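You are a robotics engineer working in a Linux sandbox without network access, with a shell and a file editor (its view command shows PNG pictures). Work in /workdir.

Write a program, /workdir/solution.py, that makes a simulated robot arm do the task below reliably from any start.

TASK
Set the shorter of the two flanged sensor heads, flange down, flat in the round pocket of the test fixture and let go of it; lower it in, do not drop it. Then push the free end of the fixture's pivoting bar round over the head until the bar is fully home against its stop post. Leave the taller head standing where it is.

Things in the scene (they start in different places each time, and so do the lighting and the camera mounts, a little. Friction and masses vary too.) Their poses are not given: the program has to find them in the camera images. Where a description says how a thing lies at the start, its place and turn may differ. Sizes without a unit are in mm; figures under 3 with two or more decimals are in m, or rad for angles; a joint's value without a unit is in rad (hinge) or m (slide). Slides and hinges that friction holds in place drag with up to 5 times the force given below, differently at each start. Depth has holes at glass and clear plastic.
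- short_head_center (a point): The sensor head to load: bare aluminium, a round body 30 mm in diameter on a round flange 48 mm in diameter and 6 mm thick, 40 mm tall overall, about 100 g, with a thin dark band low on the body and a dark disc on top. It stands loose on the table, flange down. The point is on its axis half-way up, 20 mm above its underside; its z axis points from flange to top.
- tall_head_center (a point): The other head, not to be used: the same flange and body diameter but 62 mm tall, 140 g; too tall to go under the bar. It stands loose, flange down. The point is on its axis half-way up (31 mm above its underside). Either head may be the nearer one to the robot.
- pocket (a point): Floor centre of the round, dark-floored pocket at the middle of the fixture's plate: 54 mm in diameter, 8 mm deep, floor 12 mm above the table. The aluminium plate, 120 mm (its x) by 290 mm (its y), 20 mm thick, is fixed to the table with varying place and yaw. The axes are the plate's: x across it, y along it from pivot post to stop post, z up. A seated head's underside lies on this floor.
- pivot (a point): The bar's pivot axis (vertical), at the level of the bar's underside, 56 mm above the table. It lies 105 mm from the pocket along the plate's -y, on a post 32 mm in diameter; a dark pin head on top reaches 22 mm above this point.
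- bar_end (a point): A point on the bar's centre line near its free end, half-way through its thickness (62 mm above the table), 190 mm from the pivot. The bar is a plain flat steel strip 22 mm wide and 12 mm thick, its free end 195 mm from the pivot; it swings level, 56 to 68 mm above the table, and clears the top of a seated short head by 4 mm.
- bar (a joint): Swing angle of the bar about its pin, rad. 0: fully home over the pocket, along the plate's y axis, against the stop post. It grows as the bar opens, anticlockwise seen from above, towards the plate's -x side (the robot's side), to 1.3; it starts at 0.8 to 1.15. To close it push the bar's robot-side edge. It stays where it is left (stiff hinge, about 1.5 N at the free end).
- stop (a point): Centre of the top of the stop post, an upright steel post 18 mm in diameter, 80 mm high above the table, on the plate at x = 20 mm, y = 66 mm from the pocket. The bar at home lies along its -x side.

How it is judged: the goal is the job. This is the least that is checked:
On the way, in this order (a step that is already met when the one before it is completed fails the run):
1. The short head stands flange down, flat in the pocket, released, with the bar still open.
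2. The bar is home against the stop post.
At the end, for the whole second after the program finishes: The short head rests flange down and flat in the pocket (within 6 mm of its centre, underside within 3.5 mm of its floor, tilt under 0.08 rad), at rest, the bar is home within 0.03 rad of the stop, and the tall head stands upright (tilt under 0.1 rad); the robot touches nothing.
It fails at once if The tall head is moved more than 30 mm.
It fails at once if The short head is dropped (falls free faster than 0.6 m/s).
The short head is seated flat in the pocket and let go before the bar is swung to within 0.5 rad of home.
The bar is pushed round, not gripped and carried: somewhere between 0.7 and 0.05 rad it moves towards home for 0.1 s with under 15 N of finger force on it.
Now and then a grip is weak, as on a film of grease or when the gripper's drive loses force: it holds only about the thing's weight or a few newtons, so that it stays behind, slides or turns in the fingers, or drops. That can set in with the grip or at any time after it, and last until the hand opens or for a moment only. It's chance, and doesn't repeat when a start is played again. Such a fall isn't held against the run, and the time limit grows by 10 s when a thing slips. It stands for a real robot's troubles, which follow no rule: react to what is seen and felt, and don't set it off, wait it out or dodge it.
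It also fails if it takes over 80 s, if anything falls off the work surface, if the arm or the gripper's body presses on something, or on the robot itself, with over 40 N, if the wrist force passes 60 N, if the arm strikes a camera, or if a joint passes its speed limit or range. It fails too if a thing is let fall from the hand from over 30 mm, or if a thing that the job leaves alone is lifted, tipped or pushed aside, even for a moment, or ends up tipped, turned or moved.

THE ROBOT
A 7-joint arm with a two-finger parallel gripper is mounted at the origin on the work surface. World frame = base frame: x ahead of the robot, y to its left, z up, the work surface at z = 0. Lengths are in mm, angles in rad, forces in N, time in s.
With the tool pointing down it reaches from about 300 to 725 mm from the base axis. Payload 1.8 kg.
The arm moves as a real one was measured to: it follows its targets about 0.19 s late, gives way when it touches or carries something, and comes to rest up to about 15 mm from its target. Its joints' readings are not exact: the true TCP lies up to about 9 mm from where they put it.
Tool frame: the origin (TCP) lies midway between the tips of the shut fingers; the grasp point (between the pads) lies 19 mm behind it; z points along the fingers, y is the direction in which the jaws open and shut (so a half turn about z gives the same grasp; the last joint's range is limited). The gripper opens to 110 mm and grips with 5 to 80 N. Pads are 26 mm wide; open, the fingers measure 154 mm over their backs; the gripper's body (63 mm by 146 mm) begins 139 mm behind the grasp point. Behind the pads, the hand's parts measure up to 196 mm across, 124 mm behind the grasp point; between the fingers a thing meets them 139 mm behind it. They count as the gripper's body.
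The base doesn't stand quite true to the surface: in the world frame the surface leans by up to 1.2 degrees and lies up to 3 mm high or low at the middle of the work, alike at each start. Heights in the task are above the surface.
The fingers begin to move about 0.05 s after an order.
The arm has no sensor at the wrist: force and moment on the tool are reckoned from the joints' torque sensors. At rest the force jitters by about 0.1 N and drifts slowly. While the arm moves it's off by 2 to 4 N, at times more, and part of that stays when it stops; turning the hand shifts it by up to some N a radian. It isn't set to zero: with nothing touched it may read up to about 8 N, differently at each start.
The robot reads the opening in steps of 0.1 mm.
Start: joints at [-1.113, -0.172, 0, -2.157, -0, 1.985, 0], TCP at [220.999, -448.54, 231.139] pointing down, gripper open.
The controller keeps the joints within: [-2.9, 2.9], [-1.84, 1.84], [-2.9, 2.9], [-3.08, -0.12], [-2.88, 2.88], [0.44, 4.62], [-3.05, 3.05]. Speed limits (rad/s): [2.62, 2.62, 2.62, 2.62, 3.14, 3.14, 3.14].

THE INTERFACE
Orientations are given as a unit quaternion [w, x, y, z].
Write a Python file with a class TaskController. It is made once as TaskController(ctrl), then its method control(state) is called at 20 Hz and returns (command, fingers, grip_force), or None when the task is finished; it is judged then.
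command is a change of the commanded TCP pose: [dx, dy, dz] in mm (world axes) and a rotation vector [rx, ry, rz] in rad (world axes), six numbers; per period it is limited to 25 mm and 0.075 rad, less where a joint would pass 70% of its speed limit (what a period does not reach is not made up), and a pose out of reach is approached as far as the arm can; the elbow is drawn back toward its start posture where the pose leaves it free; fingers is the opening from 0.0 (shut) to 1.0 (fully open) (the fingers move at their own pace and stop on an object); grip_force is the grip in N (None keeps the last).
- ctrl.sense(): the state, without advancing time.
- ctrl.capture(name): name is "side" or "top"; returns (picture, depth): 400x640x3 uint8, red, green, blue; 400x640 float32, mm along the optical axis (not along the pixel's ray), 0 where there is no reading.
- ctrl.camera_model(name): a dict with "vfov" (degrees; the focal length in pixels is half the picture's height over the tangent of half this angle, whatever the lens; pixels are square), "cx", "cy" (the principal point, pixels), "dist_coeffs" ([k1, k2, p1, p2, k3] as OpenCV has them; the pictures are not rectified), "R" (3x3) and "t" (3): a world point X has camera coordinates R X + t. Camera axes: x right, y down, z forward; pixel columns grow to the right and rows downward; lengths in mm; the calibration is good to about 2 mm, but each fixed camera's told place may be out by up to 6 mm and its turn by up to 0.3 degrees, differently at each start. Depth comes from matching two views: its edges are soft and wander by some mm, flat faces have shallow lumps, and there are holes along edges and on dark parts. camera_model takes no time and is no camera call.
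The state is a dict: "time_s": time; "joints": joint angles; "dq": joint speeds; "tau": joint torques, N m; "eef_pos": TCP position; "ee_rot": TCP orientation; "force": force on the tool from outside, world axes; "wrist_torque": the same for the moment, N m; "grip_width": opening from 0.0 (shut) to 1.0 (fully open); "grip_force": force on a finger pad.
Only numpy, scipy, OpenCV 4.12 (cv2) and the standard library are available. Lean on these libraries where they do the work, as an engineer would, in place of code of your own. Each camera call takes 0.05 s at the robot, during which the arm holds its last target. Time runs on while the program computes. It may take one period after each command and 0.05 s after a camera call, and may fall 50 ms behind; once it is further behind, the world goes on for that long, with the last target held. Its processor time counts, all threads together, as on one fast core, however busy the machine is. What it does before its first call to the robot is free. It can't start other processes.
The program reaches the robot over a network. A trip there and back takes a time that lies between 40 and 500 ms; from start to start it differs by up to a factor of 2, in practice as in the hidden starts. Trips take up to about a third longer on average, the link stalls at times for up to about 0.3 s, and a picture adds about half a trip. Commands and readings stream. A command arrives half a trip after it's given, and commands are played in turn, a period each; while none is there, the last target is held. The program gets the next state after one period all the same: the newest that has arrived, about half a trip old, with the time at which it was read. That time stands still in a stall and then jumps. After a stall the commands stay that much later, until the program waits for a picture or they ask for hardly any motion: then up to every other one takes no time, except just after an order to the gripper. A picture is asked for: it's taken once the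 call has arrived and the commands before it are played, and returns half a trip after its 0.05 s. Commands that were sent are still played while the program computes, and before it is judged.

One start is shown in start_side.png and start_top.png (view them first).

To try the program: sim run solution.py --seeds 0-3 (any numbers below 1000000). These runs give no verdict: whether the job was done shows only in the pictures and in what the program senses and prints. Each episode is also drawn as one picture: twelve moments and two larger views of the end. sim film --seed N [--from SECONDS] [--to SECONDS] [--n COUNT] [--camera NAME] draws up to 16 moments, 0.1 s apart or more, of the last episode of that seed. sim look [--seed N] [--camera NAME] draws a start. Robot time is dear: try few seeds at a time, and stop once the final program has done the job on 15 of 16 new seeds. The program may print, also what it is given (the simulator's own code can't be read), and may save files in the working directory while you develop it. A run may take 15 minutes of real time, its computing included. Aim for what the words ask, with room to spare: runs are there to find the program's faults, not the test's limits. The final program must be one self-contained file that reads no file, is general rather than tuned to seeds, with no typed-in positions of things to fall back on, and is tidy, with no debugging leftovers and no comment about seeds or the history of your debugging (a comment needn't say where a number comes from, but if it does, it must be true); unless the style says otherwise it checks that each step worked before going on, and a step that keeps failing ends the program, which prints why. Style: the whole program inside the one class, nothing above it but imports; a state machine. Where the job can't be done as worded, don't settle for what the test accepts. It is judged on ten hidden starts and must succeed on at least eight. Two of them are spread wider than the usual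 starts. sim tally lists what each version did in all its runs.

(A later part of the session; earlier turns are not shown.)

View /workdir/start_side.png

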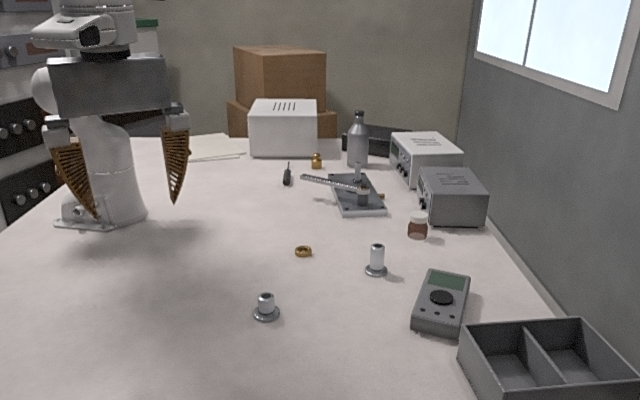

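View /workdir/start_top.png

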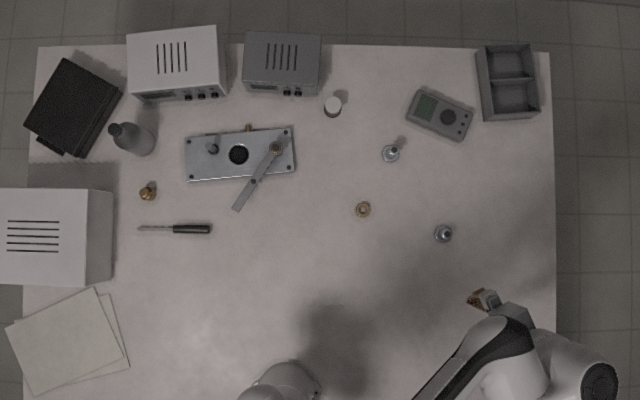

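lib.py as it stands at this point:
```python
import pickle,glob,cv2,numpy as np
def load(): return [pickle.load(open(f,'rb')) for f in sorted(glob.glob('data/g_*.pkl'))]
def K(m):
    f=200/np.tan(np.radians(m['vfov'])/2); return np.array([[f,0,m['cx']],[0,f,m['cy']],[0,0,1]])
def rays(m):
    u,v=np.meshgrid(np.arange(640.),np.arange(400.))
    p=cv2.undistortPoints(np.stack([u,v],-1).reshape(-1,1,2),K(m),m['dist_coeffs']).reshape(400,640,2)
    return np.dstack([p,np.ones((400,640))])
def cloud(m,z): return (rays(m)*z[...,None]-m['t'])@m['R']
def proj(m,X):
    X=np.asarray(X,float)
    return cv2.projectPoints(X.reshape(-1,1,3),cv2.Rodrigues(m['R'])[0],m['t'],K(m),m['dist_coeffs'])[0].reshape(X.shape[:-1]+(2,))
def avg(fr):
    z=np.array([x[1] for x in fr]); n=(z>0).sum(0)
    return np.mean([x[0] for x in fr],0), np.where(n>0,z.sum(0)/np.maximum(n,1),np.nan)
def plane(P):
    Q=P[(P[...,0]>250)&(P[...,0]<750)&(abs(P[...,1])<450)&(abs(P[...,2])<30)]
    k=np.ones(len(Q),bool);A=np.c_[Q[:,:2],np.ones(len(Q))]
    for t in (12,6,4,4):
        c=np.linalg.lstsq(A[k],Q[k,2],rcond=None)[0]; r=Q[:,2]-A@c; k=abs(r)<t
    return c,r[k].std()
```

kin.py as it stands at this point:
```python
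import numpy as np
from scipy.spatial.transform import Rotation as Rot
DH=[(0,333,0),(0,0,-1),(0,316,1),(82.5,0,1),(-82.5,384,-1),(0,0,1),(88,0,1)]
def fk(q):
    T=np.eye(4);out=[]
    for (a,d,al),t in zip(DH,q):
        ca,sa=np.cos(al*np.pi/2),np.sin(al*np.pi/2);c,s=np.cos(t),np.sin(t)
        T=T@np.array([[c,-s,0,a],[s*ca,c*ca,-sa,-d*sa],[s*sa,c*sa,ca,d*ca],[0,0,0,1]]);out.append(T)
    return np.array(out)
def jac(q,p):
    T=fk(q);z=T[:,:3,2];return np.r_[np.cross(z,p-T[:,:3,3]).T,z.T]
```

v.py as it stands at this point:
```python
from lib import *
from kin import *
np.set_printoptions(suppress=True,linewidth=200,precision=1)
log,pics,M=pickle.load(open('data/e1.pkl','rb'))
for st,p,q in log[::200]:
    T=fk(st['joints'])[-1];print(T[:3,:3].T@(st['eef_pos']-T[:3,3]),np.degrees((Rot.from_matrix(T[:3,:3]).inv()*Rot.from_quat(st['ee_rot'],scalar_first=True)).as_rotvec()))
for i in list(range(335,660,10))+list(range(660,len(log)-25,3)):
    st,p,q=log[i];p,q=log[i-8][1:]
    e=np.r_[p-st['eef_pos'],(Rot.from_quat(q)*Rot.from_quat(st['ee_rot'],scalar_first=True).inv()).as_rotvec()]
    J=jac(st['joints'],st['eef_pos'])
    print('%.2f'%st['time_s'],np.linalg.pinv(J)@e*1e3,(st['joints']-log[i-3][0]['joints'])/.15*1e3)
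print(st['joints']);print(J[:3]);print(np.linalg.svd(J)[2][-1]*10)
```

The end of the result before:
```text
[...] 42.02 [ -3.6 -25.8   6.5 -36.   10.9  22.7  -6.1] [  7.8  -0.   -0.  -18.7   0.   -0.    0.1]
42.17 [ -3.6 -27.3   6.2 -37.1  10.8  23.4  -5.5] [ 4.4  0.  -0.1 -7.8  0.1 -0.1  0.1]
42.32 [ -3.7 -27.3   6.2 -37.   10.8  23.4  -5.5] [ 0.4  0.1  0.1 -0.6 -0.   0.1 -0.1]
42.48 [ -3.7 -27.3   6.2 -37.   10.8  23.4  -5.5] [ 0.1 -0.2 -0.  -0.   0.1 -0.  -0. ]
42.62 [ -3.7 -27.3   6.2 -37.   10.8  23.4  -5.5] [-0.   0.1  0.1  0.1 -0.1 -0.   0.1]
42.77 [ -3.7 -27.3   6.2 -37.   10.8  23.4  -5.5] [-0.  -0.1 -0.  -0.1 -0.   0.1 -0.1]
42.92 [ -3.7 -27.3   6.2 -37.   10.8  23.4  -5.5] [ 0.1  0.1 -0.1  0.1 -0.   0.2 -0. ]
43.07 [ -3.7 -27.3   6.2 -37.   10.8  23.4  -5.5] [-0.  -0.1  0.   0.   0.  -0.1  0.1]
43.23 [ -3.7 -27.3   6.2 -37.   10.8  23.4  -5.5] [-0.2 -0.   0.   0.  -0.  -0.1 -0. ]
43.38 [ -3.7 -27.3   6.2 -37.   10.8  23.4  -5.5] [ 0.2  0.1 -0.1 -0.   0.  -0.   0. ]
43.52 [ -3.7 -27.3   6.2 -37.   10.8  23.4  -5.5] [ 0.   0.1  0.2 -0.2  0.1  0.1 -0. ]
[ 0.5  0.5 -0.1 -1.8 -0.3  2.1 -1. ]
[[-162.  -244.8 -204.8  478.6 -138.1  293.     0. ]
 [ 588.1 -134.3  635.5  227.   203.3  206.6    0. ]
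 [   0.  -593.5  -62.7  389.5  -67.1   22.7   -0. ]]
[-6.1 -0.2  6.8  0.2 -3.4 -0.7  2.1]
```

```bash
cd /workdir; cat > v.py <<'E'
from lib import *
from kin import *
np.set_printoptions(suppress=True,linewidth=200,precision=2)
log,pics,M=pickle.load(open('data/e1.pkl','rb'))
Kq=np.diag([40,30,50,25,35,25,10.])
for kx in (400,750):
 for off in (107,210,348):
  T=[];V=[]
  for i in range(420,len(log)-25):
    st,p,q=log[i];p,q=log[i-7][1:]
    e=np.r_[p-st['eef_pos'],(Rot.from_quat(q)*Rot.from_quat(st['ee_rot'],scalar_first=True).inv()).as_rotvec()]
    J=jac(st['joints'],st['eef_pos']);F=fk(st['joints'])[-1];Jf=jac(st['joints'],F[:3,3]+off*F[:3,2]);Jf[:3]/=1e3
    Kp=Kq+Jf.T@np.diag([kx]*3+[15]*3)@Jf
    Kd=np.diag([4,6,5,5,3,2,1.])+Jf.T@np.diag([37]*3+[2]*3)@Jf
    v=(log[i+1][0]['joints']-log[i-1][0]['joints'])/.1
    T.append(Kp@np.linalg.pinv(J)@e-Kd@v);V.append(v)
  T=np.array(T);V=np.array(V);print(kx,off)
  for j in (1,3,5):
    print('  j',j+1,[(int(k.sum()),T[k,j].mean().round(2),T[k,j].std().round(2)) for k in (V[:,j]>.002,V[:,j]<-.002) if k.any()],T[:,j].min().round(2),T[:,j].max().round(2))
E
python3 v.py | sed 's/np.float64//g'
```

```text
400 107
  j 2 [(36, (0.5), (0.18)), (23, (-1.27), (0.17))] -1.61 0.72
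  j 4 [(19, (0.31), (0.12)), (33, (-0.97), (0.12))] -1.14 0.48
  j 6 [(7, (0.63), (0.01))] -0.63 0.66
400 210
  j 2 [(36, (0.55), (0.1)), (23, (-0.92), (0.17))] -1.24 0.72
  j 4 [(19, (0.45), (0.11)), (33, (-1.16), (0.15))] -1.42 0.61
  j 6 [(7, (0.79), (0.05))] -0.97 0.88
400 348
  j 2 [(36, (0.52), (0.08)), (23, (-0.42), (0.25))] -0.93 0.73
  j 4 [(19, (0.7), (0.12)), (33, (-1.37), (0.3))] -2.17 0.92
  j 6 [(7, (1.15), (0.12))] -1.56 1.38
750 107
  j 2 [(36, (1.07), (0.11)), (23, (-2.25), (0.16))] -2.57 1.32
  j 4 [(19, (0.43), (0.14)), (33, (-1.53), (0.14))] -1.82 0.72
  j 6 [(7, (0.58), (0.06))] -0.75 0.71
750 210
  j 2 [(36, (1.15), (0.21)), (23, (-1.59), (0.16))] -1.84 1.52
  j 4 [(19, (0.73), (0.1)), (33, (-1.93), (0.17))] -2.22 0.98
  j 6 [(7, (0.87), (0.16))] -1.39 1.21
750 348
  j 2 [(36, (1.07), (0.45)), (23, (-0.68), (0.32))] -1.27 1.82
  j 4 [(19, (1.26), (0.16)), (33, (-2.38), (0.53))] -3.6 1.66
  j 6 [(7, (1.56), (0.3))] -2.49 2.2
```

```bash
cd /workdir; cat > e2.py <<'E'
import numpy as np,pickle
from scipy.spatial.transform import Rotation as Rot
def hand(heading,lean): return Rot.from_euler('z',heading)*Rot.from_euler('y',lean)*Rot.from_euler('x',np.pi)
class TaskController:
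    def __init__(s,c): s.c=c; s.g=s.run(); s.log=[]; s.f=.3; s.amp=0;s.k=0;s.n=0;s.tag=''
    def control(s,st):
        s.st=st; r=next(s.g,None); s.log.append((st,s.p.copy(),s.r.as_quat(),s.b.copy(),s.tag))
        if r is None: pickle.dump(s.log,open('data/e2.pkl','wb'))
        return r
    def step(s):
        s.H=(s.H+[(s.p,s.r.as_quat())])[-15:]
        P=np.array([h[0] for h in s.H[:-7]]);Q=Rot.from_quat([h[1] for h in s.H[:-7]])
        E=np.c_[P-s.st['eef_pos'],(Q*Rot.from_quat(s.st['ee_rot'],scalar_first=True).inv()).as_rotvec()]
        w=np.r_[1,1,1,300,300,300];e=E[np.argmin(np.linalg.norm(E*w,axis=1))]
        s.b+=s.k*min(s.st['time_s']-s.t,.05)*np.clip(e,-6/w,6/w);s.t=s.st['time_s']
        s.n+=1;d=s.amp*np.sin(2*np.pi*s.n/np.array([4,5,3])+np.pi/4)*[1.2,1,.8]
        p=s.p+s.b[:3]+d;r=Rot.from_rotvec(s.b[3:])*s.r
        c=np.r_[p-s.cp,(r*s.cr.inv()).as_rotvec()];s.cp,s.cr=p,r
        return c,s.f,20
    def move(s,p,r,v=200,hold=25):
        dp=np.array(p)-s.p; dr=(r*s.r.inv()).as_rotvec()
        n=int(max(np.linalg.norm(dp)/v,np.linalg.norm(dr)/.8)*20)+2
        u=(1-np.cos(np.linspace(0,np.pi,n+1)))/2
        for d in np.r_[np.diff(u),np.zeros(hold)]:
            s.p=s.p+d*dp; s.r=Rot.from_rotvec(d*dr)*s.r
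            yield s.step()
    def run(s):
        s.cp=s.p=s.st['eef_pos'].copy(); s.cr=s.r=Rot.from_quat(s.st['ee_rot'],scalar_first=True)
        s.H=[(s.p,s.r.as_quat())]*15;s.b=np.zeros(6);s.t=0
        yield from s.move([580,0,165],hand(1.57,.3),hold=10)
        for amp,k in ((0,1.),(4,1.),(7,1.),(10,1.)):
            s.amp,s.k=amp,k
            for d,v,h in (([0,0,0],1,45),([4,-3,0],50,45),([0,0,-35],20,35),([-3,3,0],50,45),([0,0,35],60,30)):
                s.tag=(amp,d);yield from s.move(s.p+d,s.r,v,h)
E
sim run e2.py --seeds 7
cat > v.py <<'E'
from lib import *
from kin import *
np.set_printoptions(suppress=True,linewidth=200,precision=1)
log=pickle.load(open('data/e2.pkl','rb'));last=None
for i in range(70,len(log)-8,8):
    st,p,q,b,tag=log[i]
    if tag!=last: print(tag);last=tag
    X=np.array([l[0]['eef_pos'] for l in log[i:i+8]]);F=np.array([l[0]['force'] for l in log[i:i+8]])
    print(' %.2f'%st['time_s'],st['eef_pos']-p,np.degrees((Rot.from_quat(st['ee_rot'],scalar_first=True)*Rot.from_quat(q).inv()).as_rotvec()),'b',b[:3],'pp',np.ptp(X,axis=0),'F',F.mean(0),F.std(0))
E
python3 v.py
```

```text
seed 7: ran (57.31 s)
  peaks (forces smoothed over 0.04 s; joint_speed as a share of its limit): {'wrist_N': 2.32, 'joint_speed': 0.17}
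seed 7 drawn, picture: /workdir/pics/film_8_7.png
1 run

 3.44 [-18.7  -8.9   2.1] [ 0.7 -0.9 -6.2] b [0. 0. 0.] pp [12.7 12.8  3.2] F [-4.7 -3.6 -0.2] [0.6 0.6 0.9]
 3.84 [-5.5  3.8 -1.3] [ 0.6 -0.  -1.3] b [0. 0. 0.] pp [1.2 2.6 0.3] F [-4.3 -3.2 -0.9] [0.2 0.5 0.4]
(0, [0, 0, 0])
 4.24 [-4.3  1.  -0.9] [ 0.2  0.  -1. ] b [ 1.7 -1.   0.4] pp [0.9 1.6 0.6] F [-4.1 -2.9 -0.4] [0.5 0.4 0.2]
 4.64 [-3.1 -0.8 -0.1] [-0.2  0.  -0.6] b [ 3.2 -1.   0.7] pp [1.1 1.3 0.9] F [-3.7 -2.   0.6] [0.1 0.3 0.4]
 5.04 [-1.9 -2.3  0.9] [-0.5  0.  -0.2] b [ 4.2 -0.4  0.5] pp [0.7 1.1 0.6] F [-4.  -2.5  1. ] [0.3 0.2 0.3]
 5.44 [-1.1 -3.5  1.6] [-0.8  0.1  0. ] b [ 4.7  0.8 -0. ] pp [0.5 0.8 0.3] F [-4.1 -2.1  0.3] [0.3 0.2 0.2]
 5.83 [-0.6 -4.2  1.9] [-1.   0.1  0.2] b [ 5.1  2.3 -0.7] pp [0.4 1.1 0.6] F [-3.8 -2.3  0.5] [0.2 0.3 0.2]
(0, [4, -3, 0])
 6.24 [-0.8 -2.4  1.2] [-0.7  0.1  0.2] b [ 5.2  3.7 -1.3] pp [0.2 1.3 0.5] F [-4.  -2.8  1.3] [0.3 0.2 0.5]
 6.63 [-4.   1.5  0.6] [-0.3  0.   0.1] b [ 5.3  4.4 -1.6] pp [3.7 2.5 0.3] F [-3.4 -3.1  1.4] [0.3 0.5 0.4]
 7.04 [-0.2 -1.1  0.2] [-0.1  0.   0. ] b [ 5.6  4.8 -1.9] pp [0.2 1.1 0.3] F [-3.6 -3.3  1.3] [0.1 0.1 0.3]
 7.44 [ 0.   0.1 -0.1] [0. 0. 0.] b [ 5.6  4.9 -1.8] pp [0.1 0.1 0. ] F [-3.5 -3.1  1.7] [0.1 0.1 0.1]
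 7.83 [ 0.1  0.2 -0.1] [0. 0. 0.] b [ 5.5  4.9 -1.8] pp [0.1 0.1 0. ] F [-3.6 -3.1  1.7] [0.1 0.1 0.1]
 8.24 [ 0.2  0.2 -0.1] [ 0.  0. -0.] b [ 5.5  4.8 -1.8] pp [0.  0.1 0. ] F [-3.5 -3.4  1.5] [0.1 0.1 0.1]
 8.64 [ 0.2  0.1 -0. ] [ 0.  0. -0.] b [ 5.4  4.7 -1.8] pp [0. 0. 0.] F [-3.5 -3.5  1.4] [0.  0.1 0.1]
(0, [0, 0, -35])
 9.04 [0.3 0.1 3.9] [ 0.  0. -0.] b [ 5.3  4.6 -1.8] pp [0.6 0.1 0.9] F [-3.7 -3.4  1.3] [0.2 0.1 0.2]
 9.43 [ 1.   0.2 12.6] [ 0. -0.  0.] b [ 5.1  4.6 -1.8] pp [2.  0.3 6.7] F [-4.4 -3.1  1.7] [0.4 0.6 0.5]
 9.84 [ 3.4  0.6 16. ] [0.1 0.  0.2] b [ 4.2  4.5 -1.8] pp [1.4 0.4 9.8] F [-3.5 -3.1  1.4] [0.4 0.5 0.6]
 10.24 [ 4.7  1.  12.5] [0.2 0.2 0.4] b [ 2.5  4.1 -2. ] pp [1.4 0.1 8.7] F [-3.5 -2.7  0.4] [0.3 0.5 0.3]
 10.64 [3.  1.1 4.5] [0.3 0.4 0.6] b [ 1.   3.7 -2.1] pp [1.4 0.2 3.2] F [-3.  -3.   1.2] [0.3 0.3 0.3]
 11.04 [1.6 0.9 1.2] [0.3 0.4 0.7] b [ 0.2  3.3 -2.1] pp [0.3 0.1 0.6] F [-2.3 -2.7  1. ] [0.2 0.3 0.1]
 11.37 [1.3 0.8 0.6] [0.3 0.4 0.6] b [-0.2  3.1 -2.4] pp [0.4 0.3 0.9] F [-1.6 -3.8  1. ] [0.4 0.5 0.1]
 11.83 [ 0.9  1.1 -0.3] [0.3 0.3 0.3] b [-0.5  2.8 -2.4] pp [0.1 0.1 0.2] F [-1.3 -4.2  0.6] [0.1 0.1 0.1]
 12.24 [ 0.9  1.  -0.5] [0.3 0.2 0.2] b [-0.8  2.5 -2.2] pp [0.1 0.  0.4] F [-1.3 -4.3  0.5] [0.3 0.1 0.1]
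(0, [-3, 3, 0])
 12.64 [ 3.7 -1.9 -0.9] [0.2 0.2 0.1] b [-1.1  2.1 -1.9] pp [1.7 3.1 1.8] F [-1.6 -3.4  0.8] [0.6 0.2 0.1]
 13.04 [ 1.8  1.7 -2.9] [ 0.2  0.2 -0.1] b [-1.5  1.6 -1.2] pp [0.1 0.6 0.2] F [-2.7 -3.4  1.1] [0.2 0.1 0.1]
 13.44 [ 1.8  1.1 -3. ] [ 0.2  0.2 -0.2] b [-2.2  1.   0. ] pp [0.4 0.1 0.8] F [-2.8 -3.4  1.1] [0.1 0.1 0.1]
 13.84 [ 1.4  1.  -2.1] [ 0.2  0.1 -0.2] b [-2.8  0.6  1. ] pp [0.7 0.  0.9] F [-2.7 -3.5  0.3] [0.2 0.2 0.4]
 14.24 [ 0.5  1.  -1.1] [ 0.2  0.1 -0.1] b [-3.2  0.2  1.6] pp [0.5 0.  0.4] F [-3.1 -4.1 -0. ] [0.1 0.1 0.2]
 14.64 [-0.   0.9 -0.7] [ 0.2  0.1 -0.1] b [-3.2 -0.2  1.9] pp [0.2 0.  0.3] F [-3.1 -4.4 -0.6] [0.1 0.2 0.1]
(0, [0, 0, 35])
 15.03 [ -0.2   0.9 -23.9] [ 0.2  0.  -0.1] b [-3.2 -0.5  2.1] pp [ 4.6  1.3 15. ] F [-3.3 -4.3 -1.1] [0.3 0.3 0.6]
 15.44 [  4.6   2.1 -15.9] [ 0.5 -1.6 -0.2] b [-4.1 -1.1  2.1] pp [ 1.9  0.8 13.6] F [-3.9 -3.6 -0.2] [0.4 0.4 0.5]
 15.84 [ 2.3  1.2 -2.3] [ 0.3 -1.9 -0.4] b [-5.4 -1.7  2.1] pp [2.1 0.6 0.4] F [-3.5 -2.9 -0. ] [0.3 0.4 0.3]
 16.23 [ 0.1  0.5 -2.7] [ 0.2 -1.5 -0.5] b [-5.7 -2.   3. ] pp [1.4 0.6 0.8] F [-3.  -2.8 -0.2] [0.2 0.2 0.2]
 16.64 [-1.4 -0.3 -1.6] [ 0.1 -1.1 -0.3] b [-5.4 -2.   3.9] pp [0.5 0.7 2.1] F [-3.  -3.2 -1. ] [0.3 0.4 0.2]
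(4, [0, 0, 0])
 17.04 [-2.  -1.1  0.8] [-0.1 -0.8 -0.1] b [-4.7 -1.7  4. ] pp [0.8 0.8 1.4] F [-3.2 -3.7 -1. ] [0.5 0.2 0.6]
 17.44 [-1.5 -1.1  2. ] [-0.2 -0.5  0. ] b [-4.  -1.3  3.3] pp [0.6 0.6 0.5] F [-3.1 -3.4 -0.5] [0.4 0.4 0.3]
 17.84 [-0.8 -1.   2.4] [-0.4 -0.3  0.2] b [-3.5 -1.   2.3] pp [0.9 0.6 0.6] F [-4.  -2.8  0.1] [0.5 0.3 0.5]
 18.24 [ 0.3 -1.3  2. ] [-0.4 -0.2  0.2] b [-3.3 -0.5  1.6] pp [0.5 0.6 0.8] F [-4.3 -3.5  0.7] [0.2 0.3 0.5]
 18.63 [ 0.6 -2.   1.1] [-0.5 -0.   0.2] b [-3.5  0.2  1. ] pp [0.5 0.5 0.2] F [-4.1 -3.5  0.1] [0.5 0.2 0.3]
 19.04 [ 1.3 -1.6  1. ] [-0.5 -0.   0.2] b [-3.8  0.9  0.5] pp [0.2 0.6 0.6] F [-3.2 -3.9 -0.7] [0.4 0.4 0.4]
(4, [4, -3, 0])
 19.43 [-2.6  1.6  0.6] [-0.4  0.   0.1] b [-4.3  1.5  0.3] pp [0.8 1.7 0.3] F [-3.7 -2.9 -0.8] [0.8 0.6 0.2]
 19.83 [-1.5  0.3  0.2] [-0.3  0.1  0. ] b [-4.3  1.8  0.1] pp [1.  0.6 0.3] F [-3.9 -2.6 -0.3] [0.4 0.4 0.5]
 20.23 [-0.3  0.2  0.4] [-0.1  0.  -0. ] b [-4.1  1.8  0. ] pp [0.2 0.5 0.5] F [-3.3 -2.8  0.1] [0.2 0.3 0.4]
 20.64 [ 0.1 -0.3  0.1] [-0.1  0.1 -0. ] b [-4.   1.8  0. ] pp [0.1 0.6 0.4] F [-3.5 -3.2  0.8] [0.2 0.2 0.3]
 21.03 [ 0.2  0.1 -0.3] [-0.   0.1 -0. ] b [-4.   1.9  0.1] pp [0.4 0.4 0.4] F [-4.  -3.5  1. ] [0.3 0.3 0.3]
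 21.44 [ 0.5 -0.1 -0.2] [-0.   0.1 -0. ] b [-4.2  1.9  0.1] pp [0.1 0.5 0.2] F [-3.8 -3.2  0.5] [0.2 0.2 0.3]
(4, [0, 0, -35])
 21.84 [ 0.5 -0.2  1.3] [-0.   0.1  0. ] b [-4.4  1.9  0.2] pp [0.1 0.4 0.3] F [-2.8 -3.1  0.1] [0.3 0.2 0.4]
 22.23 [ 0.4 -0.1  8.8] [-0.   0.2  0. ] b [-4.5  2.   0.3] pp [2.8 0.6 4.3] F [-2.7 -3.   0.8] [0.5 0.4 0.5]
 22.64 [-2.7 -0.9 15.1] [-0.1  0.8 -0. ] b [-4.1  2.2  0.3] pp [2.4 0.6 9.5] F [-2.5 -3.   1.1] [0.8 0.8 0.6]
 23.03 [-4.6 -0.3 14.5] [-0.1  1.3  0.2] b [-2.4  2.5  0.4] pp [1.4 1.  9.4] F [-3.6 -3.5  0.7] [0.7 0.2 0.9]
 23.44 [-2.9  0.8  7.8] [0.2 1.1 0.5] b [-0.9  2.3  0.4] pp [0.8 0.5 4.3] F [-3.9 -3.1 -0.7] [1.1 0.3 0.4]
 23.83 [-1.8  1.1  3.4] [0.3 0.8 0.5] b [-0.   1.9  0.3] pp [0.8 0.4 1.3] F [-3.6 -3.5 -1.2] [0.6 0.3 0.4]
 24.24 [-0.8  1.2  2.1] [0.4 0.5 0.2] b [ 0.4  1.5 -0.6] pp [0.6 0.5 0.9] F [-4.2 -3.4 -0.5] [0.2 0.5 0.3]
 24.64 [-0.1  1.2  1.2] [ 0.5  0.3 -0. ] b [ 0.6  1.  -1.2] pp [0.4 0.6 1.3] F [-3.7 -3.9  0.4] [0.8 0.3 0.6]
 25.04 [-0.1  2.  -0.1] [ 0.5  0.2 -0.2] b [ 0.7  0.4 -1.4] pp [0.4 0.4 1. ] F [-3.1 -3.9  1.5] [0.4 0.4 0.5]
(4, [-3, 3, 0])
 25.44 [ 2.6 -1.2 -1. ] [ 0.5  0.2 -0.2] b [ 0.8 -0.3 -1.1] pp [0.8 2.5 0.9] F [-3.4 -3.8  2.6] [0.5 0.3 0.6]
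 25.84 [ 1.8  1.4 -1.9] [ 0.5  0.1 -0.2] b [ 0.5 -0.8 -0.5] pp [0.9 0.7 0.9] F [-4.  -3.8  0.8] [0.5 0.3 0.5]
 26.24 [ 1.   1.4 -2.8] [ 0.3  0.2 -0.1] b [ 0.1 -1.3  0.4] pp [0.2 0.6 0.4] F [-4.2 -2.9  0.2] [0.4 0.2 0.3]
 26.64 [ 1.   0.8 -2.3] [ 0.1  0.1 -0.1] b [-0.3 -1.7  1.4] pp [0.3 0.7 0.7] F [-2.9 -3.4 -0.3] [0.3 0.5 0.3]
 27.04 [ 1.1  1.2 -1.7] [ 0.1 -0.  -0.1] b [-0.7 -2.1  2.2] pp [0.8 0.8 0.4] F [-2.8 -3.6  0. ] [0.3 0.3 0.2]
 27.43 [ 0.4  0.4 -1.3] [-0. -0. -0.] b [-0.9 -2.4  2.8] pp [0.2 0.5 0.7] F [-2.9 -3.7 -0.4] [0.2 0.3 0.2]
(4, [0, 0, 35])
 27.84 [  0.5   0.4 -11.8] [-0.  -0.1 -0. ] b [-1.1 -2.6  3.1] pp [1.8 0.4 4.8] F [-3.2 -4.3 -0.1] [0.7 0.1 0.2]
 28.24 [  3.7   1.2 -27.6] [ 0.1 -0.9 -0. ] b [-1.6 -2.8  3.1] pp [ 2.1  1.1 23.8] F [-3.4 -2.9 -0.6] [0.6 0.7 1. ]
 28.64 [ 5.1 -0.1 -1.9] [ 0.1 -1.9 -0.5] b [-3.5 -3.   3.3] pp [2.3 0.6 0.9] F [-3.3 -2.3 -0.8] [0.3 0.4 0.5]
 29.02 [ 2.8  0.3 -0.8] [-0.1 -1.5 -0.4] b [-4.9 -3.1  3.6] pp [1.9 0.8 0.1] F [-2.6 -2.6 -0.8] [0.4 0.3 0.3]
 29.43 [ 0.9 -0.5 -0.7] [-0.2 -1.1 -0.2] b [-5.6 -3.   3.9] pp [1.5 0.7 0.9] F [-2.9 -2.6 -0.4] [0.8 0.4 0.4]
(7, [0, 0, 0])
 29.84 [-0.4 -0.7  0.4] [-0.3 -0.8 -0. ] b [-5.6 -2.8  3.9] pp [1.2 1.4 0.7] F [-3.8 -2.8  0.1] [0.5 0.5 0.4]
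 30.23 [-1.3 -1.9  1.5] [-0.4 -0.5  0.1] b [-5.2 -2.3  3.7] pp [1.1 1.3 0.9] F [-4.5 -2.6  0.2] [0.6 0.6 0.4]
 30.64 [-0.5 -2.6  2. ] [-0.5 -0.2  0.2] b [-4.9 -1.5  2.8] pp [0.9 1.4 0.5] F [-4.4 -2.4 -0.2] [0.6 0.7 0.5]
 31.04 [ 0.5 -2.   2.4] [-0.5 -0.1  0.3] b [-4.9 -0.6  1.9] pp [0.7 1.1 1. ] F [-3.3 -3.2 -0.1] [0.4 0.5 0.6]
 31.44 [ 1.2 -3.   1.7] [-0.5 -0.1  0.2] b [-5.1  0.4  1.2] pp [0.7 1.8 0.8] F [-3.5 -3.5  0.3] [0.4 0.4 0.6]
 31.83 [ 0.6 -1.4  0.7] [-0.4  0.1  0.2] b [-5.4  1.1  0.8] pp [0.6 1.7 0.5] F [-3.8 -3.2  0.7] [0.4 0.7 0.8]
(7, [4, -3, 0])
 32.24 [-2.6  1.8  0.3] [-0.2  0.1  0.1] b [-5.7  1.7  0.6] pp [0.2 1.  0.4] F [-4.1 -2.5  0.7] [0.6 0.3 0.5]
 32.63 [-2.4  0.6  0.5] [-0.2  0.1 -0. ] b [-5.8  1.9  0.5] pp [0.8 1.6 0.4] F [-3.5 -3.2  0.3] [0.3 0.4 0.5]
 33.04 [-1.3  0.3  0.2] [-0.1  0.1 -0.1] b [-5.4  2.2  0.3] pp [0.9 1.4 0.4] F [-3.2 -3.1  0.2] [1.  0.6 0.8]
 33.44 [-0.6 -0.5  0.1] [-0.   0.1 -0.1] b [-5.1  2.3  0.3] pp [0.2 1.3 0.4] F [-2.8 -3.6  0.3] [0.6 0.5 0.6]
 33.84 [-0.2  0.3  0.1] [-0.   0.2  0. ] b [-4.9  2.3  0.3] pp [0.5 1.2 0.4] F [-3.1 -3.7  0.7] [0.4 0.7 0.5]
 34.23 [-0.   0.1 -0.2] [-0.   0.2 -0. ] b [-4.8  2.3  0.3] pp [0.5 1.2 0.5] F [-3.6 -3.4  0.3] [0.3 0.3 0.4]
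(7, [0, 0, -35])
 34.63 [-0.1 -0.3 -0.1] [-0.   0.2 -0. ] b [-4.7  2.2  0.4] pp [0.3 1.3 0.5] F [-4.2 -4.  -0. ] [0.5 0.6 0.5]
 35.03 [-0.   0.6  5.6] [-0.   0.2  0.1] b [-4.6  2.2  0.5] pp [2.3 1.4 2.7] F [-3.5 -4.5  0.3] [0.4 0.6 0.7]
 35.44 [-2.5 -1.  12.9] [-0.1  0.6 -0. ] b [-4.1  2.4  0.5] pp [3.2 1.2 7.3] F [-3.3 -3.8  1. ] [0.7 0.5 0.6]
 35.83 [-4.8  0.1 15.8] [-0.   1.   0.2] b [-2.4  2.5  0.5] pp [ 1.3  1.4 11.4] F [-3.6 -3.7  0.7] [0.6 0.6 0.7]
 36.23 [-3.9  0.4 10.1] [0.2 0.9 0.5] b [-0.9  2.5  0.5] pp [1.2 1.4 6.8] F [-3.6 -3.4  1.3] [0.4 0.6 0.3]
 36.63 [-2.2  1.   3.4] [0.4 0.6 0.4] b [0.3 2.1 0.5] pp [0.8 1.3 1.8] F [-4.  -3.5  0.7] [0.5 0.5 0.4]
 37.04 [-1.3  2.1  1.6] [0.5 0.3 0.2] b [1.1 1.5 0.2] pp [0.5 1.1 1.3] F [-3.  -3.8  0.3] [0.6 0.3 0.4]
 37.44 [-0.6  1.2  0.6] [0.5 0.2 0. ] b [ 1.5  0.9 -0.2] pp [0.6 1.7 0.6] F [-3.2 -2.8 -0. ] [0.3 0.6 0.8]
 37.84 [-0.1  2.6 -0. ] [ 0.5  0.  -0.2] b [ 1.6  0.1 -0.3] pp [0.6 1.2 0.8] F [-3.1 -3.2 -0.4] [0.4 0.6 0.6]
(7, [-3, 3, 0])
 38.24 [ 2.2  0.1 -0.7] [ 0.5  0.  -0.2] b [ 1.7 -0.8 -0.1] pp [0.8 1.6 0.9] F [-3.8 -3.   0.3] [0.5 0.8 0.5]
 38.64 [ 2.6 -0.1 -1.4] [ 0.5  0.1 -0.2] b [ 1.6 -1.5  0.3] pp [0.7 2.2 0.7] F [-2.4 -3.3  0.8] [0.3 0.2 0.7]
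 39.04 [ 1.9  2.2 -1.7] [ 0.3  0.  -0.1] b [ 0.9 -2.2  0.9] pp [1.  1.9 0.5] F [-2.4 -3.   0.5] [0.8 0.4 0.7]
 39.44 [ 1.1  0.1 -1.7] [ 0.1  0.  -0. ] b [ 0.4 -2.5  1.6] pp [0.5 1.3 0.6] F [-3.7 -3.3  0.7] [0.4 0.6 0.6]
 39.84 [ 1.2  1.  -1.1] [ 0.1 -0.1 -0.1] b [-0.  -2.8  2.1] pp [0.6 1.4 0.6] F [-4.  -3.   0.8] [0.6 0.5 0.5]
 40.23 [ 0.8  0.2 -0.7] [-0.  -0.1 -0. ] b [-0.3 -2.9  2.5] pp [0.8 1.3 0.5] F [-3.1 -2.9 -0.1] [0.5 0.5 0.5]
(7, [0, 0, 35])
 40.64 [ 0.3 -0.5 -2.3] [-0.1 -0.1 -0.1] b [-0.5 -2.9  2.6] pp [0.4 1.4 0.6] F [-3.5 -4.1 -0.4] [0.5 0.3 0.7]
 41.04 [  1.7   0.8 -29.2] [ 0.  -0.3 -0. ] b [-0.7 -3.   2.7] pp [ 4.9  1.5 20.3] F [-3.8 -4.  -0.7] [0.8 1.1 0.5]
 41.44 [ 6.2 -0.5 -9.5] [-0.  -1.5 -0.4] b [-2.6 -3.1  2.9] pp [1.5 1.3 9.1] F [-4.2 -2.7 -0.6] [1.1 0.7 0.8]
 41.84 [ 4.8  0.1 -0.6] [-0.2 -1.3 -0.3] b [-4.7 -3.1  3. ] pp [2.5 1.3 0.4] F [-3.4 -3.8 -1.4] [0.3 0.5 0.5]
 42.24 [ 2.4 -0.8 -0.1] [-0.3 -0.9 -0.2] b [-6.  -2.8  3.2] pp [1.9 1.4 0.3] F [-4.2 -3.9 -0.6] [0.4 0.5 0.3]
 42.64 [ 0.5 -2.  -0.1] [-0.4 -0.5  0. ] b [-6.5 -2.4  3.2] pp [0.8 1.5 0.9] F [-4.1 -4.  -0.6] [0.5 0.6 0.3]
(10, [0, 0, 0])
 43.02 [ 0.1 -1.7  0.8] [-0.5 -0.3  0.2] b [-6.6 -1.7  3. ] pp [1.2 1.9 0.9] F [-4.9 -2.8  0. ] [0.8 0.4 0.6]
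 43.36 [-0.6 -2.5  1.2] [-0.5 -0.1  0.2] b [-6.5 -0.9  2.7] pp [3.3 7.2 2.7] F [-4.8 -2.6 -0.9] [1.8 0.5 1. ]
 43.83 [ 2.4 -9.7  3.6] [-0.6 -0.1  0.1] b [-6.9  0.4  2. ] pp [2.5 8.3 2.4] F [-3.2 -3.5 -0.1] [0.6 1.1 0.8]
 44.23 [ 0.8 -1.7  1.6] [-0.5  0.2  0.7] b [-7.2  1.7  1.1] pp [1.7 2.3 1.2] F [-2.7 -3.6  0.7] [0.4 0.8 0.8]
 44.64 [-0.3 -0.9  0.7] [-0.3  0.3  0.6] b [-7.1  2.4  0.9] pp [1.1 2.4 0.9] F [-3.8 -3.5 -0.5] [0.7 0.4 0.5]
 45.04 [-1.1 -1.   0. ] [-0.2  0.4  0.5] b [-6.6  2.6  0.8] pp [1.3 2.2 0.7] F [-3.8 -4.  -0.4] [0.8 0.8 0.9]
(10, [4, -3, 0])
 45.44 [-4.9  4.   0.3] [0.  0.4 0.4] b [-6.1  2.6  0.8] pp [1.6 3.5 0.5] F [-3.4 -2.6 -0.3] [0.5 1.  0.9]
 45.84 [-3.6 -0.6  0.7] [-0.   0.3 -0.1] b [-5.7  3.   0.7] pp [1.9 2.1 0.7] F [-3.9 -3.8  0.2] [0.5 1.  0.9]
 46.23 [-1.9  0.6  0.9] [ 0.   0.2 -0.1] b [-4.7  3.   0.4] pp [1.2 1.9 0.9] F [-3.9 -3.9 -0.7] [0.8 0.5 0.7]
 46.64 [-1.1  0.4  0.5] [ 0.   0.1 -0.2] b [-3.9  2.9  0.2] pp [0.7 2.1 0.5] F [-3.8 -3.6 -0.8] [0.6 0.7 0.5]
 47.04 [-1.  -0.1  0.2] [ 0.   0.2 -0.2] b [-3.4  2.7  0.1] pp [1.3 2.  0.7] F [-3.6 -3.6  0.3] [1.1 0.7 0.9]
 47.44 [-0.4  1.3 -0.1] [ 0.   0.2 -0.1] b [-3.   2.5  0.2] pp [0.9 1.9 0.7] F [-2.8 -2.8 -0.6] [0.4 0.5 0.6]
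(10, [0, 0, -35])
 47.84 [-0.4 -0.6  3. ] [ 0.   0.1 -0.3] b [-2.8  2.4  0.2] pp [0.5 2.1 0.5] F [-3.9 -2.9  0.1] [0.8 0.7 0.6]
 48.24 [-0.5  0.8 11.9] [ 0.   0.2 -0.2] b [-2.6  2.2  0.2] pp [2.6 1.8 5.1] F [-3.1 -2.8  0.1] [0.5 0.8 0.9]
 48.62 [-2.3 -0.2 17.8] [ 0.   0.5 -0.2] b [-1.8  2.3  0.2] pp [1.6 2.2 9.3] F [-3.  -3.2  1.3] [0.6 0.9 0.9]
 49.03 [-2.4  0.5 16.1] [ 0.2  0.5 -0.1] b [-0.6  2.   0.2] pp [ 2.   2.  10.2] F [-2.8 -3.5  0.4] [0.9 0.8 0.6]
 49.44 [-2.3  2.4  7. ] [0.4 0.5 0.1] b [0.6 1.6 0.3] pp [1.3 2.1 5.9] F [-2.6 -3.3  0.6] [0.9 0.6 1. ]
 49.84 [-1.3  1.3  0.8] [ 0.6  0.2 -0.1] b [1.4 0.8 0.3] pp [1.3 2.2 1.2] F [-3.4 -4.7  0.2] [0.4 0.7 0.4]
 50.24 [0.5 3.1 0.1] [ 0.6 -0.  -0.1] b [ 1.7 -0.2  0.3] pp [0.9 1.8 0.9] F [-3.6 -3.8  0.9] [0.6 0.6 0.5]
 50.64 [ 0.9  2.6 -0.5] [ 0.6 -0.1 -0.2] b [ 1.6 -1.1  0.5] pp [0.9 2.  0.8] F [-4.1 -2.9  0.5] [0.3 0.8 0.7]
 51.04 [ 1.   1.8 -0.8] [ 0.5 -0.2 -0.3] b [ 1.4 -2.1  0.8] pp [1.2 2.6 0.7] F [-3.4 -3.5  0.9] [0.5 0.8 0.9]
(10, [-3, 3, 0])
 51.44 [ 4.7 -0.7 -0.5] [ 0.3 -0.2 -0. ] b [ 1.  -2.8  1.1] pp [1.6 3.  0.6] F [-3.1 -3.   0.7] [0.6 0.7 0.6]
 51.84 [ 3.2 -0.6 -0.9] [ 0.2 -0.2 -0. ] b [ 0.6 -3.3  1.5] pp [1.7 2.4 0.8] F [-3.2 -4.2  0.3] [0.8 0.9 0.8]
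 52.24 [ 2.1  0.8 -1.2] [ 0.1 -0.1  0.1] b [-0.2 -3.7  2.1] pp [1.5 2.3 1. ] F [-4.1 -3.9  0. ] [0.8 0.5 1. ]
 52.62 [ 1.9 -0.8  0. ] [-0.  -0.2  0.1] b [-0.8 -3.5  2.2] pp [1.  2.2 0.6] F [-3.8 -3.3 -1.3] [0.7 0.7 0.8]
 53.04 [ 1.2 -0.9  0.2] [-0.  -0.3 -0. ] b [-1.2 -3.5  2.3] pp [1.2 2.1 0.8] F [-4.4 -2.7 -0. ] [1.  1.  0.6]
 53.44 [1.1 0.4 0.2] [-0.1 -0.2  0.1] b [-1.5 -3.3  2.3] pp [1.  1.9 0.7] F [-4.6 -2.9  0.8] [0.5 0.7 0.8]
(10, [0, 0, 35])
 53.83 [  0.9  -1.3 -19.1] [-0.1 -0.3 -0.1] b [-1.7 -3.1  2.2] pp [2.8 2.3 3.1] F [-4.2 -3.1  0.4] [0.6 0.8 0.7]
 54.24 [  4.    0.7 -29.7] [-0.  -0.7  0. ] b [-2.3 -3.2  2.1] pp [ 2.   3.1 22.5] F [-3.7 -3.8 -0.8] [1.  1.1 1.1]
 54.64 [ 5.6 -1.5 -5.1] [-0.3 -1.2 -0.4] b [-4.1 -2.8  2.1] pp [2.3 1.9 3.5] F [-3.5 -3.4 -1.6] [0.8 1.  0.8]
 55.04 [ 3.1 -2.6 -1.8] [-0.4 -0.9 -0.3] b [-5.2 -2.3  2.4] pp [2.5 1.8 0.8] F [-3.1 -3.4 -0.9] [0.5 0.6 0.7]
```

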